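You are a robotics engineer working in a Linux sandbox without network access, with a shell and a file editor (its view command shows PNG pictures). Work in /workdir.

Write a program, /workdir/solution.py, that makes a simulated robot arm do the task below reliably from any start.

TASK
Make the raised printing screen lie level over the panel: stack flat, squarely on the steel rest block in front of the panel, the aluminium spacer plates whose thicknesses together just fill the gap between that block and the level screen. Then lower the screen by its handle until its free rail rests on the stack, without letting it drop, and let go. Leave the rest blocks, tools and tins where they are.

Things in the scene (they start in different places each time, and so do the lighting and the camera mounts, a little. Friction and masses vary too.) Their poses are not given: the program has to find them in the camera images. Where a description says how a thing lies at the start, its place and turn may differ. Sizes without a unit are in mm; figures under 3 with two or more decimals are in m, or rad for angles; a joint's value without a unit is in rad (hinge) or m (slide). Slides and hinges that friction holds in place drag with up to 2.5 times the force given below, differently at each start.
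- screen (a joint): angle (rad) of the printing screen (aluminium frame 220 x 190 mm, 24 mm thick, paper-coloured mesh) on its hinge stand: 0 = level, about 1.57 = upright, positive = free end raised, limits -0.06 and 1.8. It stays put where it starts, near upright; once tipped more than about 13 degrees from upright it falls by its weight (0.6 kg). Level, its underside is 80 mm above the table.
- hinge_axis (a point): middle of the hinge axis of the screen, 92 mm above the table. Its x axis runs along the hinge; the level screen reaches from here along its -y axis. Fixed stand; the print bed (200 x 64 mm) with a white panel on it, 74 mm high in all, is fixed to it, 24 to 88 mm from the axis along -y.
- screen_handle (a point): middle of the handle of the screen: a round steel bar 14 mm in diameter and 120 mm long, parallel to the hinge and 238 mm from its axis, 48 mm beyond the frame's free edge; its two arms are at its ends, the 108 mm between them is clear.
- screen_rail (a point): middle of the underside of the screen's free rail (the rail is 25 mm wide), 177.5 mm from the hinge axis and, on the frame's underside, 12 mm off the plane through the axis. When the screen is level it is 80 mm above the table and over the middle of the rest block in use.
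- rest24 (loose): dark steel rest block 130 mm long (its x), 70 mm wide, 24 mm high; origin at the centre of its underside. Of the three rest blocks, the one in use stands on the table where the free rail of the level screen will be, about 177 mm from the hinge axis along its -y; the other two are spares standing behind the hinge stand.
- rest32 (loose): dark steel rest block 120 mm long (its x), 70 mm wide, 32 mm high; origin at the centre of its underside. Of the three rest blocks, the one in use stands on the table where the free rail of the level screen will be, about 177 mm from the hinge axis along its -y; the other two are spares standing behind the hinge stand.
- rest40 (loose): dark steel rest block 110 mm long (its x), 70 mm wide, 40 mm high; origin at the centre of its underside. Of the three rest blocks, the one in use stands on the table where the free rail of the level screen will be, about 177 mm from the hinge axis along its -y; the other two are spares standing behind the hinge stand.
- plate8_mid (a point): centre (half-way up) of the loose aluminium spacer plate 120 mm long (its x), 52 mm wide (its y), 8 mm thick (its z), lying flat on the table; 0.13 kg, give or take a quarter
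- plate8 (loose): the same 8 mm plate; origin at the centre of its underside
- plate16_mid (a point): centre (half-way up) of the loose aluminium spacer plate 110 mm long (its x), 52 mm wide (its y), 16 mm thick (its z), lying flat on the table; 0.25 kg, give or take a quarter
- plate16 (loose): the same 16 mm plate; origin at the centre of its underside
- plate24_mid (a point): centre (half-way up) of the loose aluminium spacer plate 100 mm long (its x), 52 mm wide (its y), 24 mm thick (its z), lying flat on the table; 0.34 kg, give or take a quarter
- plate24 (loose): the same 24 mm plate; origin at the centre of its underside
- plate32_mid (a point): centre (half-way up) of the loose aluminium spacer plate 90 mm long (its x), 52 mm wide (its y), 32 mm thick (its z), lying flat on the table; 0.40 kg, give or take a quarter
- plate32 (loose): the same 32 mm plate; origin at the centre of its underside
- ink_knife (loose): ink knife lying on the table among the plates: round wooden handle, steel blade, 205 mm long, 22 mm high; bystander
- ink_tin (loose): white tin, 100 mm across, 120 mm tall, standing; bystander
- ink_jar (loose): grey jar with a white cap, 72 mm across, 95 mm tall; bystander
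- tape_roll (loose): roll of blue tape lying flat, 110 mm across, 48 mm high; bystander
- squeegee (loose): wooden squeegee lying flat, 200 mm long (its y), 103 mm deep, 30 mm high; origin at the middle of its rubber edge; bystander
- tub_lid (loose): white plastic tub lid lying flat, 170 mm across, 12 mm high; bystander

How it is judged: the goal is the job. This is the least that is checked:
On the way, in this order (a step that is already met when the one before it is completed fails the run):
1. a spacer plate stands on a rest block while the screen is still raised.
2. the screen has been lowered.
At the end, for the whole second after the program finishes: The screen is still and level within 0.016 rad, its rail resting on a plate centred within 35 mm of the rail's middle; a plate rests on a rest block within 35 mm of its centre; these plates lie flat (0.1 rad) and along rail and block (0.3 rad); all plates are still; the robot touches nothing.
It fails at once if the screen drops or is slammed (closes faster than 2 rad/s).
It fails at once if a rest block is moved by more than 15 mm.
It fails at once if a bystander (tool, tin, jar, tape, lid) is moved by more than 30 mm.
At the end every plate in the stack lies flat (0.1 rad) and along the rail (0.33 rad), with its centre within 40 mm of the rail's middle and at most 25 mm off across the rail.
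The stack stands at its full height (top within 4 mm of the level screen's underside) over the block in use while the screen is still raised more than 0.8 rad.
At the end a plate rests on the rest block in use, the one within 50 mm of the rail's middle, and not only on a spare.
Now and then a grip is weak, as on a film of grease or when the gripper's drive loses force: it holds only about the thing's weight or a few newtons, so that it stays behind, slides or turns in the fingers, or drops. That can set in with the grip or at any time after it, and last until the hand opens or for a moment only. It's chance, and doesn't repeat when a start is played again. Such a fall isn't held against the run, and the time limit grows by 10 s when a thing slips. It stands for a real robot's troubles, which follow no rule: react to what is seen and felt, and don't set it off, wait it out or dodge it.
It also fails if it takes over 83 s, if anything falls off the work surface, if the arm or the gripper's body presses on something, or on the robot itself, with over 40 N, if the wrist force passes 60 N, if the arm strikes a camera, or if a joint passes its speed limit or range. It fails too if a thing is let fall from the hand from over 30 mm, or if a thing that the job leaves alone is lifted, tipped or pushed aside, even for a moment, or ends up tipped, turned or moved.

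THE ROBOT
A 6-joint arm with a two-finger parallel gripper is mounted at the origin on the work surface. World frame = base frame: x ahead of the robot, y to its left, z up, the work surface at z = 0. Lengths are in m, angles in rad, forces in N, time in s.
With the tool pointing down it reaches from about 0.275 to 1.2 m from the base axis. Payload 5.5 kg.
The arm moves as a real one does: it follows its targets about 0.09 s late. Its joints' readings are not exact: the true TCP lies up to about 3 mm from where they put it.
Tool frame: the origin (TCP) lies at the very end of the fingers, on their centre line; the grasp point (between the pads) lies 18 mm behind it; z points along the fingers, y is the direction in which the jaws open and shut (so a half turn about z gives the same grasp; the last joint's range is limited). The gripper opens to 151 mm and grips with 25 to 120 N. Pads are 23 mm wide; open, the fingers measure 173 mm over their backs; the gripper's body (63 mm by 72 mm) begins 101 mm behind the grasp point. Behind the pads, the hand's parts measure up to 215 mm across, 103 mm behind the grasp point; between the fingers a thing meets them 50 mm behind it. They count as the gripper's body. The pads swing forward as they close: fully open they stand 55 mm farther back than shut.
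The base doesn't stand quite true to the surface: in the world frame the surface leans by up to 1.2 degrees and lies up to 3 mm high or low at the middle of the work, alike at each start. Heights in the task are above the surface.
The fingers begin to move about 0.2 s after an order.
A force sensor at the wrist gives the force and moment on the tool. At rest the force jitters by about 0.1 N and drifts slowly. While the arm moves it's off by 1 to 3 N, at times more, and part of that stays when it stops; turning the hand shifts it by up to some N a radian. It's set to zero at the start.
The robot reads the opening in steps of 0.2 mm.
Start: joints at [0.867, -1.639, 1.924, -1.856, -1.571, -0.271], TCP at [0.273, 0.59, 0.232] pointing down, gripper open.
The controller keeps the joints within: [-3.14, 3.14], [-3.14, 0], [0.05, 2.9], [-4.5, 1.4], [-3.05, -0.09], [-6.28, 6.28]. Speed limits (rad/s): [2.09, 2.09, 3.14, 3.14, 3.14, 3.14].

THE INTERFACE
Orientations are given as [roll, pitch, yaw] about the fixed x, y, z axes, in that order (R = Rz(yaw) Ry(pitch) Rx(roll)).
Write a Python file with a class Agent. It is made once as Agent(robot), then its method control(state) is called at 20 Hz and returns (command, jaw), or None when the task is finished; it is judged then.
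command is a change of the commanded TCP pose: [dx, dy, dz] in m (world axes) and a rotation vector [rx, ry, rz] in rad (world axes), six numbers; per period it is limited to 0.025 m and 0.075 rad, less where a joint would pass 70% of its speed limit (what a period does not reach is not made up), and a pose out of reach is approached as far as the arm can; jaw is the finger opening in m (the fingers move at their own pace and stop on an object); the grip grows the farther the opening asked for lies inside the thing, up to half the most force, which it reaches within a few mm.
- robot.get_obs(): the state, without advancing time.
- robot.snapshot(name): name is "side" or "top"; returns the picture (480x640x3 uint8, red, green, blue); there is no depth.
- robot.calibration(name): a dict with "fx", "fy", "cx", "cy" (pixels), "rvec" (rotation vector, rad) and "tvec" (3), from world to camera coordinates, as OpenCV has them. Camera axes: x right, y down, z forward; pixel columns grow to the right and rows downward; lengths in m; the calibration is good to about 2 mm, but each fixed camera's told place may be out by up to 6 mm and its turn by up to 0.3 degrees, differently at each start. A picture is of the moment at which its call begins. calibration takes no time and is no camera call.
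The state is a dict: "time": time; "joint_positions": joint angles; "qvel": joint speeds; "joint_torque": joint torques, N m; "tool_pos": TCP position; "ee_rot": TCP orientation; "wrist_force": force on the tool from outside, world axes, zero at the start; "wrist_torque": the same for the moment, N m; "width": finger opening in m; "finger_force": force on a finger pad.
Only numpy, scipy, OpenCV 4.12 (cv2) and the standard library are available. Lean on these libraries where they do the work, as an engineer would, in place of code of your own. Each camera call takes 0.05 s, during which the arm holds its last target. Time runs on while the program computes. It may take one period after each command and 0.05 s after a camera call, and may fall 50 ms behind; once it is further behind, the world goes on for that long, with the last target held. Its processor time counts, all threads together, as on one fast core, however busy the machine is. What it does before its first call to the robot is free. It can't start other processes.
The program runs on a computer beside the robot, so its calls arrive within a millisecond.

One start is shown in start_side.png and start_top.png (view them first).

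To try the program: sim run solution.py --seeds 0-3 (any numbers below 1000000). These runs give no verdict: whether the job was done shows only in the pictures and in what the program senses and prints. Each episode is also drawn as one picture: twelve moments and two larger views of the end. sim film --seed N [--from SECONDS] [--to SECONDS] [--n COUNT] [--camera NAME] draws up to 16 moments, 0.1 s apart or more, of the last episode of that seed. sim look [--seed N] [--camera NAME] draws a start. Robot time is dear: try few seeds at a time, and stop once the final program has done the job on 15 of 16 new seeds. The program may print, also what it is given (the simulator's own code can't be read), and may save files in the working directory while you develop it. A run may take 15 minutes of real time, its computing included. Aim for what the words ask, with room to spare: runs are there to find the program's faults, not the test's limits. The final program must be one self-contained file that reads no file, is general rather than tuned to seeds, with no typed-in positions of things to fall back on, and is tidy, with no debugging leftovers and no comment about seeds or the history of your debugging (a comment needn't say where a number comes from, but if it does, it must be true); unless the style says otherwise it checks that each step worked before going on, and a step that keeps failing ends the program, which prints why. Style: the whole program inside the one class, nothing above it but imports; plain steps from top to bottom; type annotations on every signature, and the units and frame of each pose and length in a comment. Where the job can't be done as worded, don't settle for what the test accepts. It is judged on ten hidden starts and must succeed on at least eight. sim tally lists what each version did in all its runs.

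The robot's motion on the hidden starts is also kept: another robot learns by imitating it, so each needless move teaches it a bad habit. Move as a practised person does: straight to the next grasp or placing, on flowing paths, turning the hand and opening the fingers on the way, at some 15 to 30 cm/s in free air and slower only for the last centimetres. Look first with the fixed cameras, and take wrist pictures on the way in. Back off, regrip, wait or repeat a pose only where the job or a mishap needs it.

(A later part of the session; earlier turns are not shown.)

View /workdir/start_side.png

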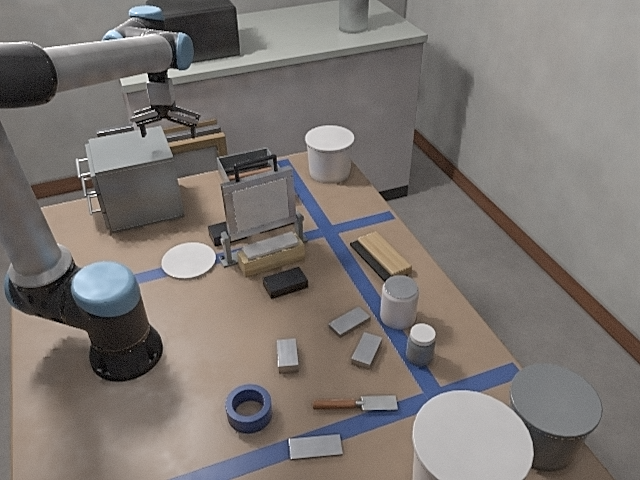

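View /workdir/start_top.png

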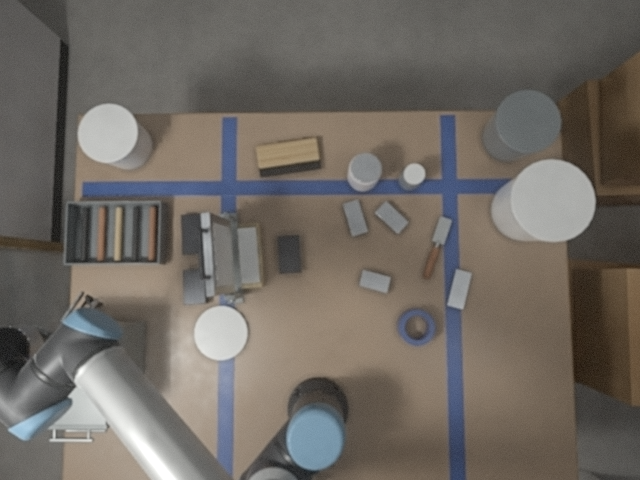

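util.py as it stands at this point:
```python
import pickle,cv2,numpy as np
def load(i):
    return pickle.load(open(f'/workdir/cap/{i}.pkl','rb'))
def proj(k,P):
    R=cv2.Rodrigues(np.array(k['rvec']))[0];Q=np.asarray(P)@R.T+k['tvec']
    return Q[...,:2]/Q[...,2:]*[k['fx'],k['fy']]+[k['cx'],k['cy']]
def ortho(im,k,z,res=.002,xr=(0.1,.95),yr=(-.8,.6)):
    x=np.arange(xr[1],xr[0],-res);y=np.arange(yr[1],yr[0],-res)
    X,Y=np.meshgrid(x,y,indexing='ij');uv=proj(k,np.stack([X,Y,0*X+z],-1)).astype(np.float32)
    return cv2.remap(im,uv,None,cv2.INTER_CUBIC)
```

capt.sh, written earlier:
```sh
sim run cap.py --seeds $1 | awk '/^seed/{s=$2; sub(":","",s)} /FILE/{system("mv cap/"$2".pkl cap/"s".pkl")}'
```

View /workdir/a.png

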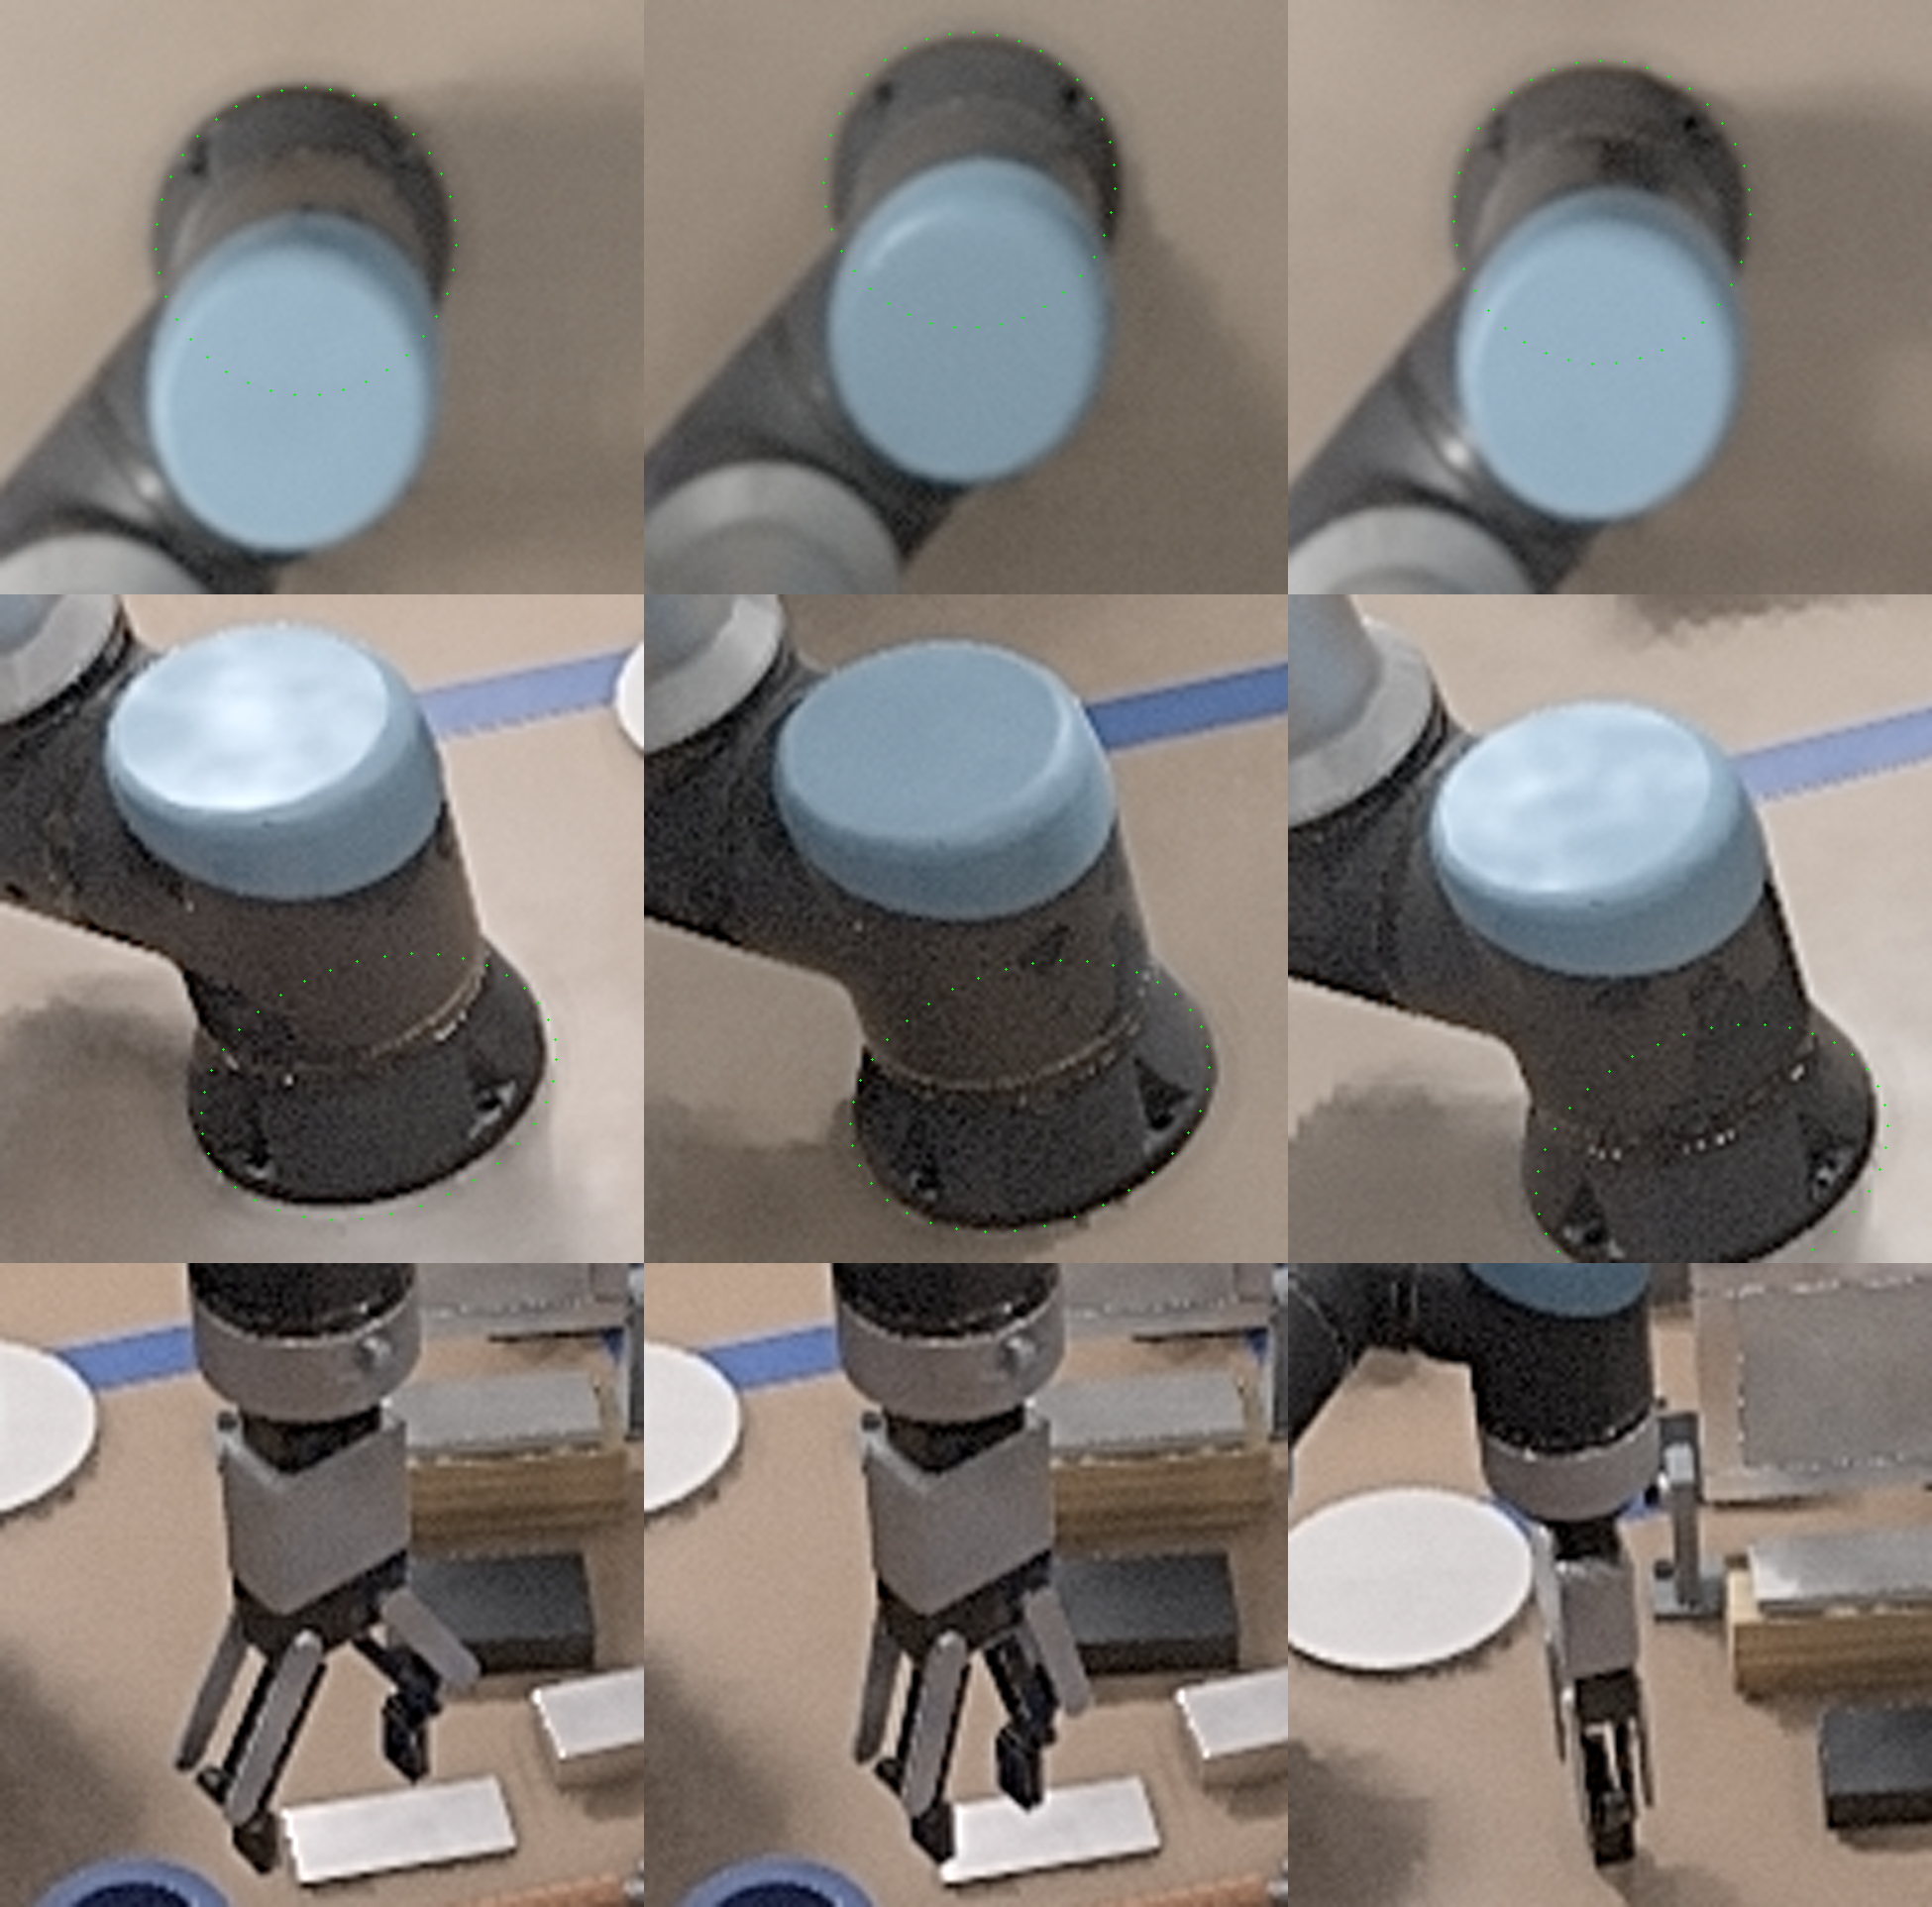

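```bash
cd /workdir; sed -i 's/range(3)/range(2)/' cap.py; bash capt.sh 16-47; ls cap | wc -l; python3 - <<'E'
from util import *
T=[]
for i in range(16,48):
    d=load(i);T.append(ortho(d['top'][0],d['top_cal'],.01,.003,(.2,.9),(-.62,.42))[:,:,::-1])
cv2.imwrite('a.png',np.vstack([np.hstack(T[k:k+5]) for k in range(0,30,5)]))
C=[]
for i in range(16,48):
    d=load(i);o=cv2.GaussianBlur(ortho(np.mean(d['top'][:2],0).astype(np.float32),d['top_cal'],.01,.003,(.2,.9),(-.62,.42)),(0,0),.8)
    c=(o[...,0]-o[...,2])/(o.sum(-1)+20)
    C.append(cv2.applyColorMap(np.clip(128+c*600,0,255).astype(np.uint8),cv2.COLORMAP_TURBO))
cv2.imwrite('b.png',np.vstack([np.hstack(C[k:k+5]) for k in range(0,30,5)]))
E
```

View /workdir/a.png

View /workdir/b.png

```text
48
```

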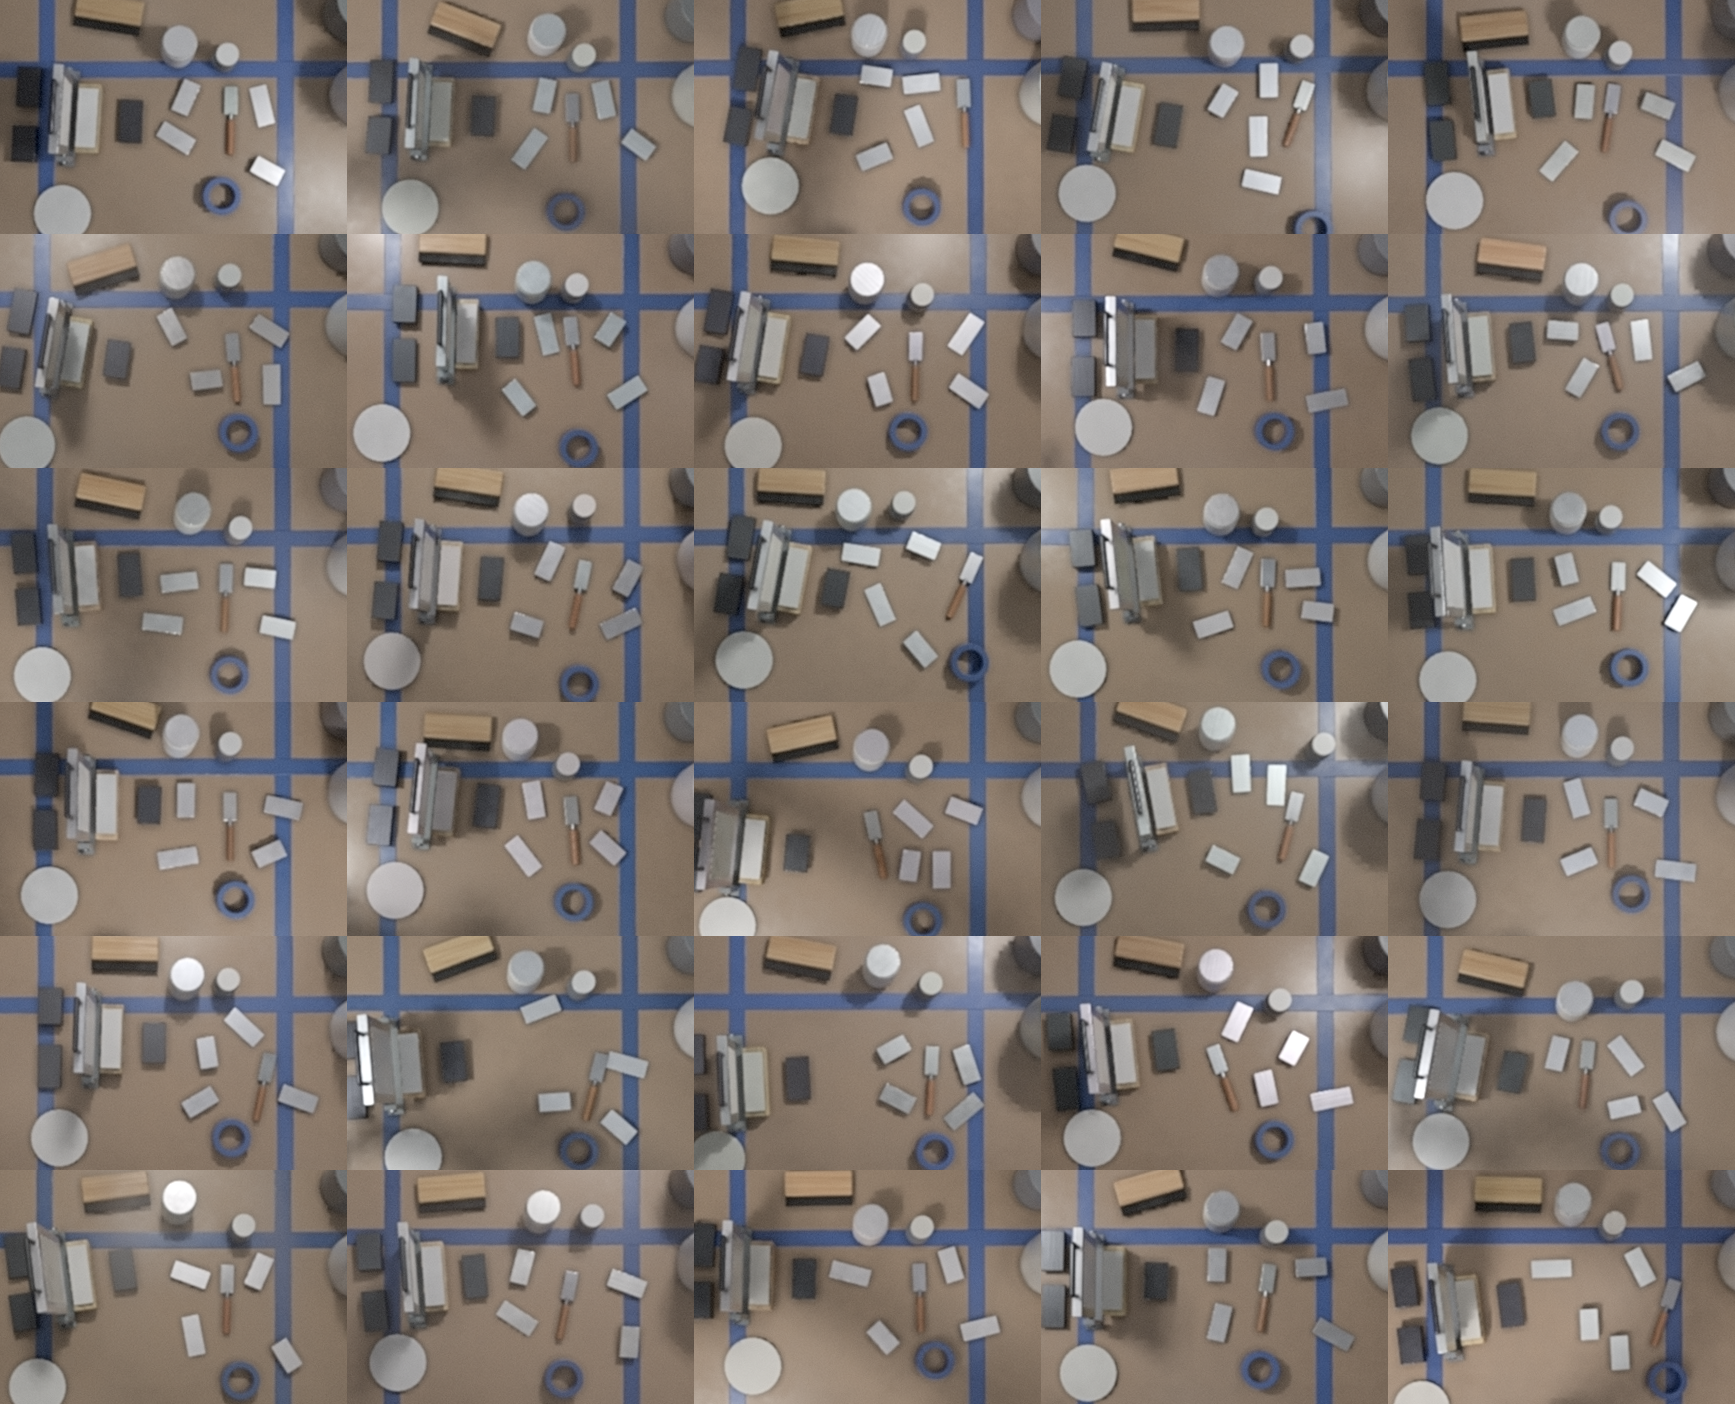

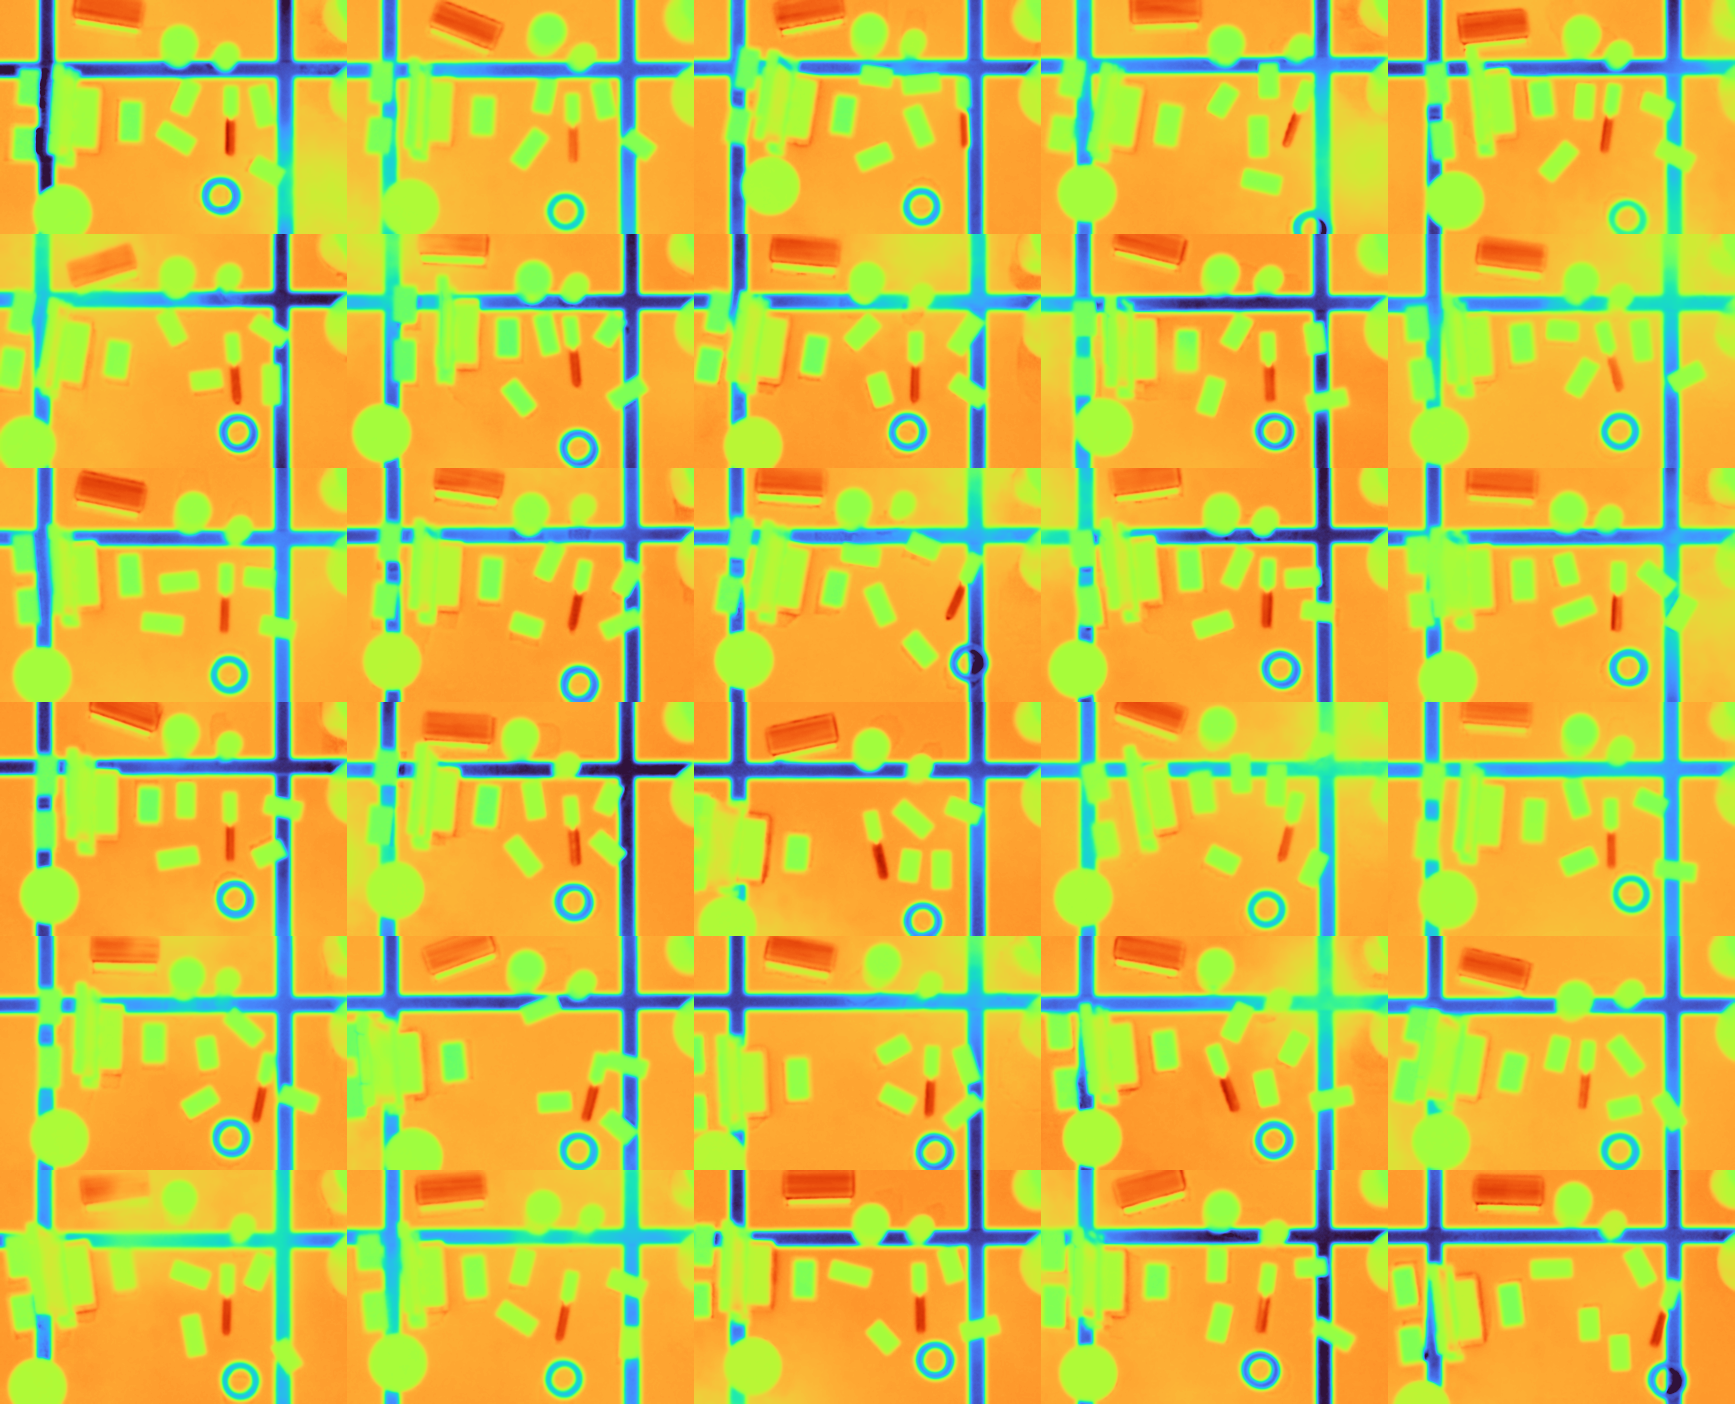

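```bash
cd /workdir; cat > head.py <<'E'
from itertools import combinations, permutations, product
from typing import Any, Callable, Generator, Iterator, Optional, Sequence

import cv2
import numpy as np
from scipy.optimize import least_squares, linear_sum_assignment
from scipy.spatial.transform import Rotation, Slerp


class Agent:
    """Stacks spacer plates on the rest block, then lowers the printing screen onto them.

    Lengths are in m, angles in rad, forces in N. Unless a comment says otherwise, everything is in
    the table frame: the world frame tipped and raised so that the work surface is z = 0.
    A "pose" is (x, y, yaw) of a thing lying flat. The "stand" is (x, y, yaw) of the hinge axis'
    middle followed by the screen's angle. Plates and blocks are named by their thickness in mm.
    """

    # The work surface in the world frame, as probed with the fingertips:
    # its height at the base (m), and the rotation from table to world axes.
    SURFACE = np.array([0.0, 0.0, 0.0059])
    LEAN = Rotation.from_rotvec([-0.0132, 0.0127, 0.0])

    # Length, width and height (m), in each thing's own frame.
    PLATES = {8: (0.120, 0.052, 0.008), 16: (0.110, 0.052, 0.016),
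              24: (0.100, 0.052, 0.024), 32: (0.090, 0.052, 0.032)}
    BLOCKS = {24: (0.130, 0.070, 0.024), 32: (0.120, 0.070, 0.032), 40: (0.110, 0.070, 0.040)}
    LEVEL_MM = 80           # underside of the level screen above the table, mm
    HINGE_Z = 0.092         # hinge axis above the table, m
    RAIL_RADIUS = 0.1775    # hinge axis to the middle of the free rail, m
    HANDLE_RADIUS = 0.238   # hinge axis to the handle, m
    FOOT_RADIUS = 0.095     # the robot's own round foot, m

    # The part of the table that is searched (x and y of its near right corner, m) and its grid.
    MAP_CORNER = np.array([0.18, -0.66])
    MAP_CELL = 0.003
    MAP_SHAPE = (240, 340)

E
cat > vision.py <<'E'
    # ------------------------------------------------------------------ cameras

    def read_camera(self, name: str) -> dict[str, np.ndarray]:
        """Focal lengths and centre (px), table-to-camera rotation, and the lens' place (m)."""
        told = self.robot.calibration(name)
        turn = Rotation.from_rotvec(told["rvec"])
        eye = self.LEAN.inv().apply(-turn.inv().apply(told["tvec"]) - self.SURFACE)
        return {"focal": np.array([told["fx"], told["fy"]]), "centre": np.array([told["cx"], told["cy"]]),
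                "turn": (turn * self.LEAN).as_matrix(), "eye": eye}

    def take_pictures(self, names: Sequence[str], count: int) -> None:
        """Keeps the mean of some pictures from each named camera, and forgets all others."""
        self.pictures = {name: np.mean([self.robot.snapshot(name) for _ in range(count)], axis=0, dtype=np.float32)
                         for name in names}

    def project(self, name: str, points: np.ndarray, error: Optional[np.ndarray] = None) -> np.ndarray:
        """Pixels of points (m), given the camera's mounting error (turn in rad, shift in m)."""
        camera = self.cameras[name]
        error = self.camera_error[name] if error is None else error
        seen = (points - camera["eye"] - error[3:]) @ (cv2.Rodrigues(error[:3])[0] @ camera["turn"]).T
        return seen[..., :2] / seen[..., 2:] * camera["focal"] + camera["centre"]

    def sample(self, name: str, pixels: np.ndarray) -> np.ndarray:
        """Colours of the kept picture at a 2D array of pixel positions."""
        return cv2.remap(self.pictures[name], pixels.astype(np.float32), None, cv2.INTER_LINEAR,
                         borderMode=cv2.BORDER_REPLICATE)

    # ------------------------------------------------------------------ outlines
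    # An outline is an array of short edges (edge, end, xyz in m) as seen from a lens at `eye` (m).

    @staticmethod
    def placed(points: np.ndarray, pose: Sequence[float]) -> np.ndarray:
        """Takes points (m) from the frame of a thing at `pose` to the table frame."""
        cos, sin = np.cos(pose[2]), np.sin(pose[2])
        return points @ np.array([[cos, sin, 0], [-sin, cos, 0], [0, 0, 1]]) + [pose[0], pose[1], 0]

    @staticmethod
    def split(lines: np.ndarray, pieces: int) -> np.ndarray:
        """Cuts lines (line, end, xyz in m) into short edges, leaving out the corners."""
        cuts = np.linspace(0.08, 0.92, pieces + 1)
        shares = np.stack([cuts[:-1], cuts[1:]], axis=1)[None, :, :, None]
        return (lines[:, None, :1] * (1 - shares) + lines[:, None, 1:] * shares).reshape(-1, 2, 3)

    def box_outline(self, size: Sequence[float], pose: np.ndarray, eye: np.ndarray, base: float = 0.0) -> np.ndarray:
        """A plate's top face, or a dark block's silhouette, with its underside at height `base` (m)."""
        corners = np.array([[1, 1, 2], [-1, 1, 2], [-1, -1, 2], [1, -1, 2]]) * np.array(size) / 2 + [0, 0, base]
        lines = self.placed(corners[[[0, 1], [1, 2], [2, 3], [3, 0]]], pose)
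        if size in self.BLOCKS.values():
            middles = lines.mean(axis=1)[:, :2]
            lines[np.sum((middles - pose[:2]) * (eye[:2] - middles), axis=1) > 0, :, 2] = base
        return self.split(lines, 3)

    def foot_outline(self, eye: np.ndarray) -> np.ndarray:
        """The side of the robot's foot that faces the lens."""
        angles = np.arctan2(eye[1], eye[0]) + np.linspace(-1.3, 1.3, 17)
        rim = self.FOOT_RADIUS * np.stack([np.cos(angles), np.sin(angles), 0 * angles], axis=1)
        return np.stack([rim[:-1], rim[1:]], axis=1)

    def on_screen(self, stand: Sequence[float], points: np.ndarray) -> np.ndarray:
        """Takes points (m: along the hinge, out from it, up from the level screen) to the table frame."""
        cos, sin = np.cos(stand[3]), np.sin(stand[3])
        return self.placed(points @ np.array([[1, 0, 0], [0, -cos, sin], [0, sin, cos]]) + [0, 0, self.HINGE_Z], stand)

    def screen_outline(self, stand: np.ndarray, eye: np.ndarray) -> np.ndarray:
        """The frame's underside and free edge, and both flanks of the handle."""
        corners = np.array(list(product((-0.110, 0.110), (0.0, 0.190), (-0.012, 0.012))))
        frame = self.on_screen(stand, corners[[[0, 2], [4, 6], [0, 4], [2, 6], [3, 7]]])
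        ends = self.on_screen(stand, corners[[[2, 3], [6, 7]]])
        bar = self.on_screen(stand, np.array([[-0.060, self.HANDLE_RADIUS, 0], [0.060, self.HANDLE_RADIUS, 0]]))
        flank = np.cross(bar[1] - bar[0], eye - bar[0])
        flank *= 0.007 / np.linalg.norm(flank)
        return np.concatenate([self.split(frame, 5), self.split(ends, 1),
                               self.split(np.array([bar + flank, bar - flank]), 5)])

    # ------------------------------------------------------------------ fitting outlines to the pictures

    def find_edges(self, name: str, outline: np.ndarray, reach: float) -> tuple[np.ndarray, np.ndarray, np.ndarray]:
        """For each edge: the picture's edge within `reach` (px), its normal, and how clear it is (0 to 1)."""
        ends = self.project(name, outline)
        middle, along = ends.mean(axis=1), ends[:, 1] - ends[:, 0]
        normal = along[:, ::-1] * [1, -1] / np.linalg.norm(along, axis=1, keepdims=True)
        steps = np.arange(-reach - 1, reach + 1.01, 0.25)
        grid = (middle[:, None, None] + steps[:, None, None] * normal[:, None, None]
                + np.linspace(-0.4, 0.4, 5)[:, None] * along[:, None, None])
        colour = self.sample(name, grid.reshape(len(ends), -1, 2)).reshape(len(ends), -1, 5, 3).mean(axis=2)
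        change = colour[:, 6:] - colour[:, :-6]
        contrast = np.hypot(change.mean(axis=2), 1.5 * (change[..., 0] - change[..., 2]))
        steps = steps[3:-3]
        best = np.argmax(contrast * np.exp(-0.5 * (steps / (1.5 * reach)) ** 2), axis=1)
        peak = contrast[np.arange(len(ends)), best]
        return middle + steps[best, None] * normal, normal, peak ** 2 / (peak ** 2 + 15 ** 2)

    def match(self, outline: Callable[[np.ndarray], np.ndarray], slack: float = 0.7) -> float:
        """The share (0 to 1) of an outline that lies within about `slack` (px) of a clear edge."""
        scores = []
        for name in self.pictures:
            edges = outline(self.cameras[name]["eye"])
            found, _, clear = self.find_edges(name, edges, 2.0)
            miss = np.linalg.norm(found - self.project(name, edges).mean(axis=1), axis=1)
            scores.append(np.mean(clear * np.exp(-0.5 * (miss / slack) ** 2)))
        return float(np.mean(scores))

    def fit(self, outline: Callable[[np.ndarray, np.ndarray], np.ndarray], guess: np.ndarray,
            reaches: Sequence[float], free_cameras: bool = False) -> np.ndarray:
        """Refines the values (m, rad) that place an outline, and if asked the cameras' mounting errors."""
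        names, count = list(self.pictures), len(guess)
        spread = np.tile([0.002] * 3 + [0.0035] * 3, len(names) * free_cameras)  # rad, m
        values = np.concatenate([guess] + [self.camera_error[name] for name in names] * free_cameras)

        def errors(trial: np.ndarray) -> dict[str, np.ndarray]:
            return dict(zip(names, trial[count:].reshape(-1, 6))) if free_cameras else self.camera_error

        def misses(trial: np.ndarray, edges: dict[str, tuple]) -> np.ndarray:
            rows = [0.5 * trial[count:] / spread, 10 * (trial[:count] - guess)]
            for name, (found, normal, clear) in edges.items():
                middles = outline(trial[:count], self.cameras[name]["eye"]).mean(axis=1)
                rows.append(clear * np.sum((self.project(name, middles, errors(trial)[name]) - found) * normal, axis=1))
            return np.concatenate(rows)

        for reach in reaches:
            edges = {name: self.find_edges(name, outline(values[:count], self.cameras[name]["eye"]), reach)
                     for name in names}
            values = least_squares(misses, values, args=(edges,), loss="soft_l1", f_scale=reach / 4,
                                   x_scale="jac", max_nfev=4).x
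            self.camera_error.update(errors(values))
        return values[:count]

    # ------------------------------------------------------------------ finding things

    def map_points(self, height: float) -> np.ndarray:
        """The cells of the table map as points (m) at a given height."""
        cells = self.MAP_CORNER + self.MAP_CELL * np.moveaxis(np.indices(self.MAP_SHAPE), 0, -1)
        return np.dstack([cells, np.full(self.MAP_SHAPE, height)])

    def warmth(self, height: float) -> np.ndarray:
        """The top picture laid on the map at a height (m): 0 for metal, about 0.14 for table, negative for blue."""
        colour = cv2.GaussianBlur(self.sample("top", self.project("top", self.map_points(height))), (0, 0), 0.7)
        return (colour[..., 0] - colour[..., 2]) / (colour.sum(axis=2) + 20)

    def find_rectangles(self, sizes: Sequence[Sequence[float]], height: float, count: int) -> list[np.ndarray]:
        """Rough poses of the best grey rectangles with one of the sizes (m), their tops near `height` (m)."""
        warmth = self.warmth(height)
        grey = np.clip(np.minimum((0.11 - warmth) / 0.09, (warmth + 0.12) / 0.07), 0, 1).astype(np.float32)
        x, y = self.MAP_CELL * (np.indices((57, 57)) - 28)
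        best, best_yaw = np.zeros(self.MAP_SHAPE), np.zeros(self.MAP_SHAPE)
        for (length, width, _), yaw in product(sizes, np.linspace(0, np.pi, 24, endpoint=False)):
            outside = np.maximum(abs(x * np.cos(yaw) + y * np.sin(yaw)) - length / 2,
                                 abs(y * np.cos(yaw) - x * np.sin(yaw)) - width / 2)
            face, border = (outside < 0) & (outside > -0.015), (outside > 0) & (outside < 0.012)
            score = cv2.filter2D(grey, -1, (face / face.sum() - border / border.sum()).astype(np.float32))
            best_yaw[score > best] = yaw
            best = np.maximum(best, score)
        poses = []
        for _ in range(count):
            cell = np.unravel_index(np.argmax(best), best.shape)
            poses.append(np.append(self.MAP_CORNER + self.MAP_CELL * np.array(cell), best_yaw[cell]))
            cv2.circle(best, (int(cell[1]), int(cell[0])), 15, 0, -1)
        return poses

    def fit_box(self, size: Sequence[float], guess: np.ndarray, base: float = 0.0) -> tuple[float, np.ndarray]:
        """How well (0 to 1) a box of this size (m) fits near `guess` on height `base` (m), and its pose."""
        pose = self.fit(lambda trial, eye: self.box_outline(size, trial, eye, base), guess, (3.0, 1.5))
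        return self.match(lambda eye: self.box_outline(size, pose, eye, base)), pose

    def find_plates(self, wanted: Sequence[int]) -> dict[int, np.ndarray]:
        """Poses of those wanted plates that are seen lying flat on the table."""
        guesses = self.find_rectangles([self.PLATES[plate] for plate in wanted], 0.02, len(wanted) + 3)
        fits = [[self.fit_box(self.PLATES[plate], guess) for guess in guesses] for plate in wanted]
        scores = np.array([[score for score, _ in row] for row in fits])
        self.dbg['plates'] = scores
        return {wanted[row]: fits[row][column][1]
                for row, column in zip(*linear_sum_assignment(scores, maximize=True)) if scores[row, column] > 0.45}

    def find_stand(self) -> tuple[np.ndarray, np.ndarray]:
        """The stand, and the rough pose of the one block that has the raised screen behind it."""
        options = []
        for guess in self.find_rectangles([self.BLOCKS[32]], 0.03, 3):
            block = self.fit_box(self.BLOCKS[32], guess)[1]
            for yaw, angle in product((block[2], block[2] - np.pi), np.arange(1.34, 1.81, 0.03)):
                hinge = self.placed(np.array([0, self.RAIL_RADIUS, 0]), (*block[:2], yaw))
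                stand = np.array([*hinge[:2], yaw, angle])
                options.append((self.match(lambda eye: self.screen_outline(stand, eye), 1.2), stand, block))
        _, stand, block = max(options, key=lambda option: option[0])
        self.dbg['stand0'] = (_, stand)
        return self.fit(self.screen_outline, stand, (3.0, 2.0)), np.append(block[:2], stand[2])

    def survey(self) -> None:
        """Finds the plates, the block in use and the screen, and trues the cameras on the robot's foot."""
        self.take_pictures(("top", "side"), 2)
        self.fit(lambda _, eye: self.foot_outline(eye), np.zeros(0), (6.0, 3.0, 1.5), free_cameras=True)
        plates = self.find_plates(list(self.PLATES))
        stand, block = self.find_stand()

        def scene(values: np.ndarray, eye: np.ndarray) -> np.ndarray:
            return np.concatenate([self.foot_outline(eye), self.screen_outline(values[:4], eye)] + [
                self.box_outline(self.PLATES[plate], pose, eye) for plate, pose in zip(plates, values[4:].reshape(-1, 3))])

        values = self.fit(scene, np.concatenate([stand, *plates.values()]), (2.0, 1.5), free_cameras=True)
        self.stand, self.plates = values[:4], dict(zip(plates, values[4:].reshape(-1, 3)))
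        fits = {name: self.fit_box(size, block) for name, size in self.BLOCKS.items()}
        self.dbg['blocks'] = [f[0] for f in fits.values()]
        self.block = max(fits, key=lambda name: fits[name][0])
        self.block_pose = fits[self.block][1]
E
cat > off.py <<'E'
import sys,time
from util import *
from multiprocessing import Pool
cv2.setNumThreads(1)
np.set_printoptions(precision=2,suppress=True,linewidth=220)
ns={};exec(open('head.py').read()+open('vision.py').read(),ns);A=ns['Agent']
class Rb:
    def __init__(s,i): s.d=load(i);s.n=0
    def snapshot(s,c): s.n+=1;return s.d[c][s.n%2]
    def calibration(s,c): return s.d[c+'_cal']
def mk(i):
    a=A.__new__(A);a.robot=Rb(i);a.dbg={};a.cameras={c:a.read_camera(c) for c in('top','side')};a.camera_error={c:np.zeros(6) for c in a.cameras}
    t=time.process_time();a.survey();a.T=time.process_time()-t;return a
def draw(a,c,box,f=3):
    u,v,w,h=box;im=cv2.resize(a.pictures[c][v:v+h,u:u+w,::-1].astype(np.uint8),None,fx=f,fy=f,interpolation=cv2.INTER_CUBIC);e=a.cameras[c]['eye']
    for o in [a.screen_outline(a.stand,e),a.box_outline(a.BLOCKS[a.block],a.block_pose,e)]+[a.box_outline(a.PLATES[k],p,e) for k,p in a.plates.items()]:
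        for s in (a.project(c,o)-[u,v]+.5)*f-.5: cv2.line(im,*[tuple((q*16).astype(int)) for q in s],(0,255,0),1,cv2.LINE_AA,4)
    return im
def one(i):
    a=mk(i);S=a.dbg['plates'];top=np.sort(S,1);col=S.argmax(1)
    rel=A.placed(np.append(a.block_pose[:2]-a.stand[:2],0),(0,0,-a.stand[2]))
    sc=a.match(lambda e:a.screen_outline(a.stand,e))
    print(i,'%.2fs'%a.T,len(a.plates),top[:,-1],top[:,-2],'blk',a.block,np.array(a.dbg['blocks']),'st %.2f %.2f'%(a.dbg['stand0'][0],sc),a.stand,'rel',(rel[:2]*1e3+[0,177.5]).round(1),'%.3f'%(a.block_pose[2]-a.stand[2]),flush=True)
    cv2.imwrite(f'ov/{i}.png',np.hstack([draw(a,'top',(170,150,320,170)),draw(a,'side',(190,150,260,300),3)[:510]]))
if __name__=='__main__':
    Pool(4).map(one,range(int(sys.argv[1]),int(sys.argv[2])))
E
mkdir -p ov; OMP_NUM_THREADS=1 python3 off.py 0 48 | sort -n
```

```text
0 0.89s 4 [0.84 0.88 0.84 0.84] [0.45 0.54 0.35 0.31] blk 32 [0.32 0.63 0.31] st 0.45 0.64 [ 0.55  0.15 -0.18  1.47] rel [2.7 0.6] -0.046
1 0.84s 3 [0.6  0.74 0.76 0.72] [0.42 0.49 0.59 0.63] blk 24 [0.59 0.49 0.45] st 0.49 0.45 [0.52 0.14 0.17 1.62] rel [3.  7.3] 0.002
2 0.86s 4 [0.73 0.69 0.73 0.62] [0.55 0.55 0.47 0.54] blk 40 [0.37 0.29 0.52] st 0.53 0.55 [ 0.57  0.18 -0.01  1.57] rel [7.2 2. ] -0.026
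3 0.85s 3 [0.8  0.48 0.86 0.8 ] [0.31 0.37 0.49 0.39] blk 32 [0.34 0.37 0.27] st 0.43 0.54 [0.52 0.17 0.03 1.72] rel [-1.2 -0.5] -0.093
4 0.84s 4 [0.82 0.88 0.89 0.87] [0.59 0.62 0.64 0.58] blk 24 [0.72 0.44 0.52] st 0.49 0.62 [ 0.58  0.2  -0.17  1.58] rel [2.1 0.4] -0.029
5 0.84s 4 [0.79 0.85 0.86 0.78] [0.56 0.61 0.6  0.54] blk 32 [0.37 0.63 0.35] st 0.66 0.62 [ 0.58  0.2  -0.1   1.64] rel [ 0.6 -0.7] 0.008
6 0.86s 3 [0.83 0.87 0.8  0.52] [0.4  0.6  0.57 0.42] blk 40 [0.28 0.36 0.6 ] st 0.55 0.51 [ 0.53  0.23 -0.05  1.59] rel [7.7 1.3] 0.023
7 0.86s 4 [0.89 0.9  0.84 0.91] [0.54 0.56 0.55 0.51] blk 40 [0.43 0.4  0.47] st 0.46 0.60 [ 0.55  0.22 -0.11  1.62] rel [-0.1  0.2] 0.050
8 0.81s 2 [0.47 0.88 0.44 0.83] [0.33 0.32 0.44 0.34] blk 40 [0.56 0.56 0.72] st 0.51 0.64 [0.47 0.22 0.12 1.54] rel [4.9 0.5] -0.011
9 0.86s 3 [0.87 0.8  0.61 0.86] [0.39 0.36 0.48 0.4 ] blk 24 [0.66 0.46 0.38] st 0.61 0.61 [0.57 0.2  0.12 1.5 ] rel [ 2.7 -0.5] 0.018
10 0.86s 4 [0.87 0.91 0.88 0.88] [0.73 0.65 0.63 0.65] blk 40 [0.34 0.3  0.55] st 0.60 0.58 [ 0.58  0.19 -0.14  1.58] rel [ 1.1 -2.1] 0.006
11 0.85s 4 [0.87 0.86 0.82 0.85] [0.55 0.46 0.46 0.41] blk 24 [0.61 0.46 0.35] st 0.52 0.39 [0.61 0.15 0.02 1.44] rel [-7.   3.2] -0.007
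12 0.83s 3 [0.82 0.76 0.57 0.41] [0.49 0.42 0.47 0.35] blk 32 [0.46 0.71 0.49] st 0.58 0.47 [0.57 0.16 0.14 1.38] rel [-5.3 -0.6] 0.006
13 0.85s 4 [0.82 0.9  0.85 0.89] [0.62 0.7  0.65 0.65] blk 40 [0.22 0.24 0.25] st 0.13 0.14 [ 0.78 -0.29 -0.03  1.4 ] rel [  3.1 -26.3] 0.040
14 0.85s 3 [0.52 0.87 0.79 0.86] [0.44 0.58 0.55 0.37] blk 40 [0.39 0.34 0.6 ] st 0.56 0.54 [0.56 0.21 0.15 1.54] rel [2.4 0.5] 0.004
15 0.77s 1 [0.47 0.74 0.39 0.34] [0.34 0.37 0.3  0.28] blk 24 [0.58 0.53 0.41] st 0.48 0.57 [ 0.55  0.23 -0.19  1.68] rel [-2.6  0.7] 0.032
16 0.80s 2 [0.55 0.8  0.52 0.35] [0.5  0.5  0.31 0.32] blk 24 [0.65 0.41 0.37] st 0.54 0.50 [ 0.55  0.21 -0.06  1.38] rel [ 6.4 -1.2] 0.026
17 0.83s 3 [0.86 0.51 0.89 0.9 ] [0.4  0.33 0.61 0.31] blk 32 [0.33 0.6  0.35] st 0.60 0.67 [ 0.57  0.19 -0.05  1.53] rel [ 0.  -0.7] 0.015
18 0.84s 4 [0.9  0.92 0.82 0.9 ] [0.61 0.6  0.67 0.38] blk 32 [0.37 0.67 0.39] st 0.56 0.55 [ 0.57  0.14 -0.17  1.64] rel [8.5 0.4] 0.026
19 0.83s 2 [0.34 0.36 0.87 0.81] [0.27 0.35 0.4  0.36] blk 24 [0.65 0.27 0.33] st 0.49 0.53 [ 0.55  0.21 -0.16  1.47] rel [-2.8  3.4] -0.005
20 0.84s 3 [0.81 0.67 0.81 0.81] [0.51 0.33 0.53 0.32] blk 40 [0.34 0.52 0.59] st 0.46 0.49 [0.6  0.14 0.15 1.53] rel [-24.1   3.6] -0.034
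21 0.85s 4 [0.83 0.75 0.78 0.78] [0.48 0.44 0.64 0.62] blk 24 [0.51 0.3  0.43] st 0.48 0.51 [ 0.54  0.23 -0.16  1.51] rel [-7.2  8.6] 0.004
22 0.84s 3 [0.45 0.9  0.9  0.42] [0.41 0.54 0.49 0.34] blk 40 [0.21 0.16 0.25] st 0.47 0.57 [ 0.6   0.12 -0.01  1.5 ] rel [  3.  -12.8] 0.049
23 0.85s 3 [0.77 0.81 0.44 0.87] [0.71 0.49 0.36 0.4 ] blk 32 [0.47 0.63 0.48] st 0.61 0.56 [ 0.56  0.23 -0.16  1.56] rel [2.5 2.6] -0.010
24 0.82s 4 [0.86 0.86 0.89 0.89] [0.33 0.49 0.49 0.36] blk 24 [0.46 0.43 0.29] st 0.49 0.52 [ 0.55  0.15 -0.    1.65] rel [5. 4.] -0.039
25 0.81s 2 [0.42 0.8  0.73 0.37] [0.36 0.53 0.27 0.32] blk 32 [0.47 0.63 0.46] st 0.59 0.50 [0.56 0.2  0.09 1.53] rel [4.8 0. ] 0.012
26 0.83s 3 [0.81 0.76 0.57 0.73] [0.46 0.6  0.52 0.45] blk 24 [0.56 0.41 0.34] st 0.48 0.51 [0.57 0.21 0.09 1.55] rel [-2.3 -2.5] -0.018
27 0.86s 4 [0.69 0.8  0.81 0.75] [0.5  0.44 0.53 0.42] blk 40 [0.29 0.33 0.42] st 0.34 0.29 [ 0.49  0.14 -3.25  1.42] rel [ 4.7 10.8] 0.070
28 0.88s 4 [0.69 0.68 0.76 0.67] [0.61 0.44 0.56 0.5 ] blk 40 [0.47 0.52 0.66] st 0.51 0.56 [ 0.58  0.17 -0.18  1.33] rel [-2.1 -1.2] -0.011
29 0.86s 4 [0.72 0.81 0.74 0.73] [0.6  0.63 0.6  0.51] blk 24 [0.39 0.36 0.34] st 0.37 0.28 [ 0.59  0.14 -0.01  1.77] rel [16.4  8.5] -0.021
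30 0.83s 3 [0.85 0.49 0.45 0.77] [0.33 0.34 0.43 0.26] blk 24 [0.66 0.45 0.26] st 0.57 0.45 [0.56 0.19 0.06 1.69] rel [-4.2  1. ] -0.009
31 0.88s 4 [0.84 0.86 0.81 0.85] [0.7  0.53 0.64 0.62] blk 40 [0.36 0.46 0.56] st 0.50 0.56 [ 0.58  0.15 -0.01  1.64] rel [ 5.2 -0.9] -0.009
32 0.85s 3 [0.92 0.88 0.89 0.58] [0.46 0.54 0.39 0.32] blk 24 [0.35 0.3  0.22] st 0.44 0.61 [ 0.6   0.17 -0.09  1.52] rel [ 5.6 -1.5] -0.079
33 0.85s 4 [0.85 0.88 0.86 0.85] [0.55 0.61 0.39 0.61] blk 40 [0.41 0.4  0.56] st 0.58 0.55 [ 0.47  0.29 -0.1   1.69] rel [ 2.1 -1.1] 0.026
34 0.82s 2 [0.46 0.47 0.81 0.75] [0.46 0.46 0.58 0.34] blk 24 [0.43 0.35 0.29] st 0.51 0.61 [0.59 0.12 0.19 1.51] rel [-1.  -1.1] -0.038
35 0.81s 2 [0.74 0.62 0.74 0.32] [0.47 0.48 0.39 0.29] blk 40 [0.2  0.21 0.23] st 0.19 0.20 [ 0.62 -0.66 -3.15  1.39] rel [3.3 5.6] 0.023
36 0.82s 3 [0.63 0.9  0.88 0.89] [0.53 0.44 0.65 0.6 ] blk 32 [0.42 0.62 0.46] st 0.48 0.54 [ 0.59  0.14 -0.03  1.61] rel [-4.  -3.4] 0.020
37 0.83s 3 [0.58 0.88 0.9  0.91] [0.42 0.54 0.67 0.58] blk 32 [0.35 0.57 0.37] st 0.61 0.61 [0.5  0.28 0.08 1.67] rel [ 1.3 -0.1] 0.021
38 0.85s 4 [0.86 0.88 0.85 0.83] [0.55 0.56 0.42 0.6 ] blk 24 [0.58 0.46 0.31] st 0.51 0.45 [0.45 0.28 0.08 1.35] rel [ 4.2 -1.7] -0.027
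39 0.81s 1 [0.26 0.36 0.85 0.34] [0.24 0.31 0.4  0.33] blk 24 [0.66 0.53 0.34] st 0.54 0.45 [0.53 0.22 0.11 1.41] rel [6.5 1.6] 0.037
40 0.82s 2 [0.56 0.85 0.84 0.32] [0.4  0.36 0.46 0.28] blk 32 [0.33 0.59 0.27] st 0.51 0.62 [ 0.52  0.22 -0.18  1.71] rel [5.4 5.6] -0.005
41 0.85s 4 [0.9  0.87 0.82 0.87] [0.67 0.38 0.6  0.55] blk 24 [0.17 0.17 0.15] st 0.23 0.24 [ 0.46 -0.25 -0.04  1.72] rel [5.8 5.8] 0.052
42 0.84s 3 [0.85 0.63 0.86 0.86] [0.58 0.48 0.5  0.37] blk 40 [0.32 0.36 0.4 ] st 0.19 0.12 [ 0.6  -0.18 -2.12  1.56] rel [-7.7 -9.5] -0.025
43 0.84s 3 [0.76 0.75 0.63 0.77] [0.67 0.62 0.47 0.54] blk 32 [0.4  0.68 0.4 ] st 0.57 0.60 [ 0.58  0.27 -0.04  1.51] rel [ 0.5 -2.4] 0.025
44 0.86s 4 [0.82 0.86 0.75 0.86] [0.35 0.57 0.54 0.36] blk 40 [0.39 0.35 0.53] st 0.70 0.62 [ 0.56  0.25 -0.01  1.56] rel [ 6.  -0.4] -0.031
45 0.86s 3 [0.75 0.47 0.83 0.76] [0.4  0.44 0.41 0.41] blk 24 [0.56 0.5  0.37] st 0.59 0.58 [0.47 0.23 0.13 1.52] rel [2.5 2.9] 0.006
46 0.84s 2 [0.37 0.9  0.85 0.31] [0.33 0.35 0.4  0.29] blk 32 [0.4  0.48 0.39] st 0.29 0.32 [ 0.51  0.09 -3.1   1.53] rel [ 6.5 10.4] -0.002
47 0.85s 4 [0.85 0.86 0.73 0.82] [0.53 0.56 0.58 0.58] blk 32 [0.46 0.52 0.39] st 0.63 0.71 [ 0.57  0.23 -0.16  1.67] rel [ 8.4 -9. ] 0.024
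```

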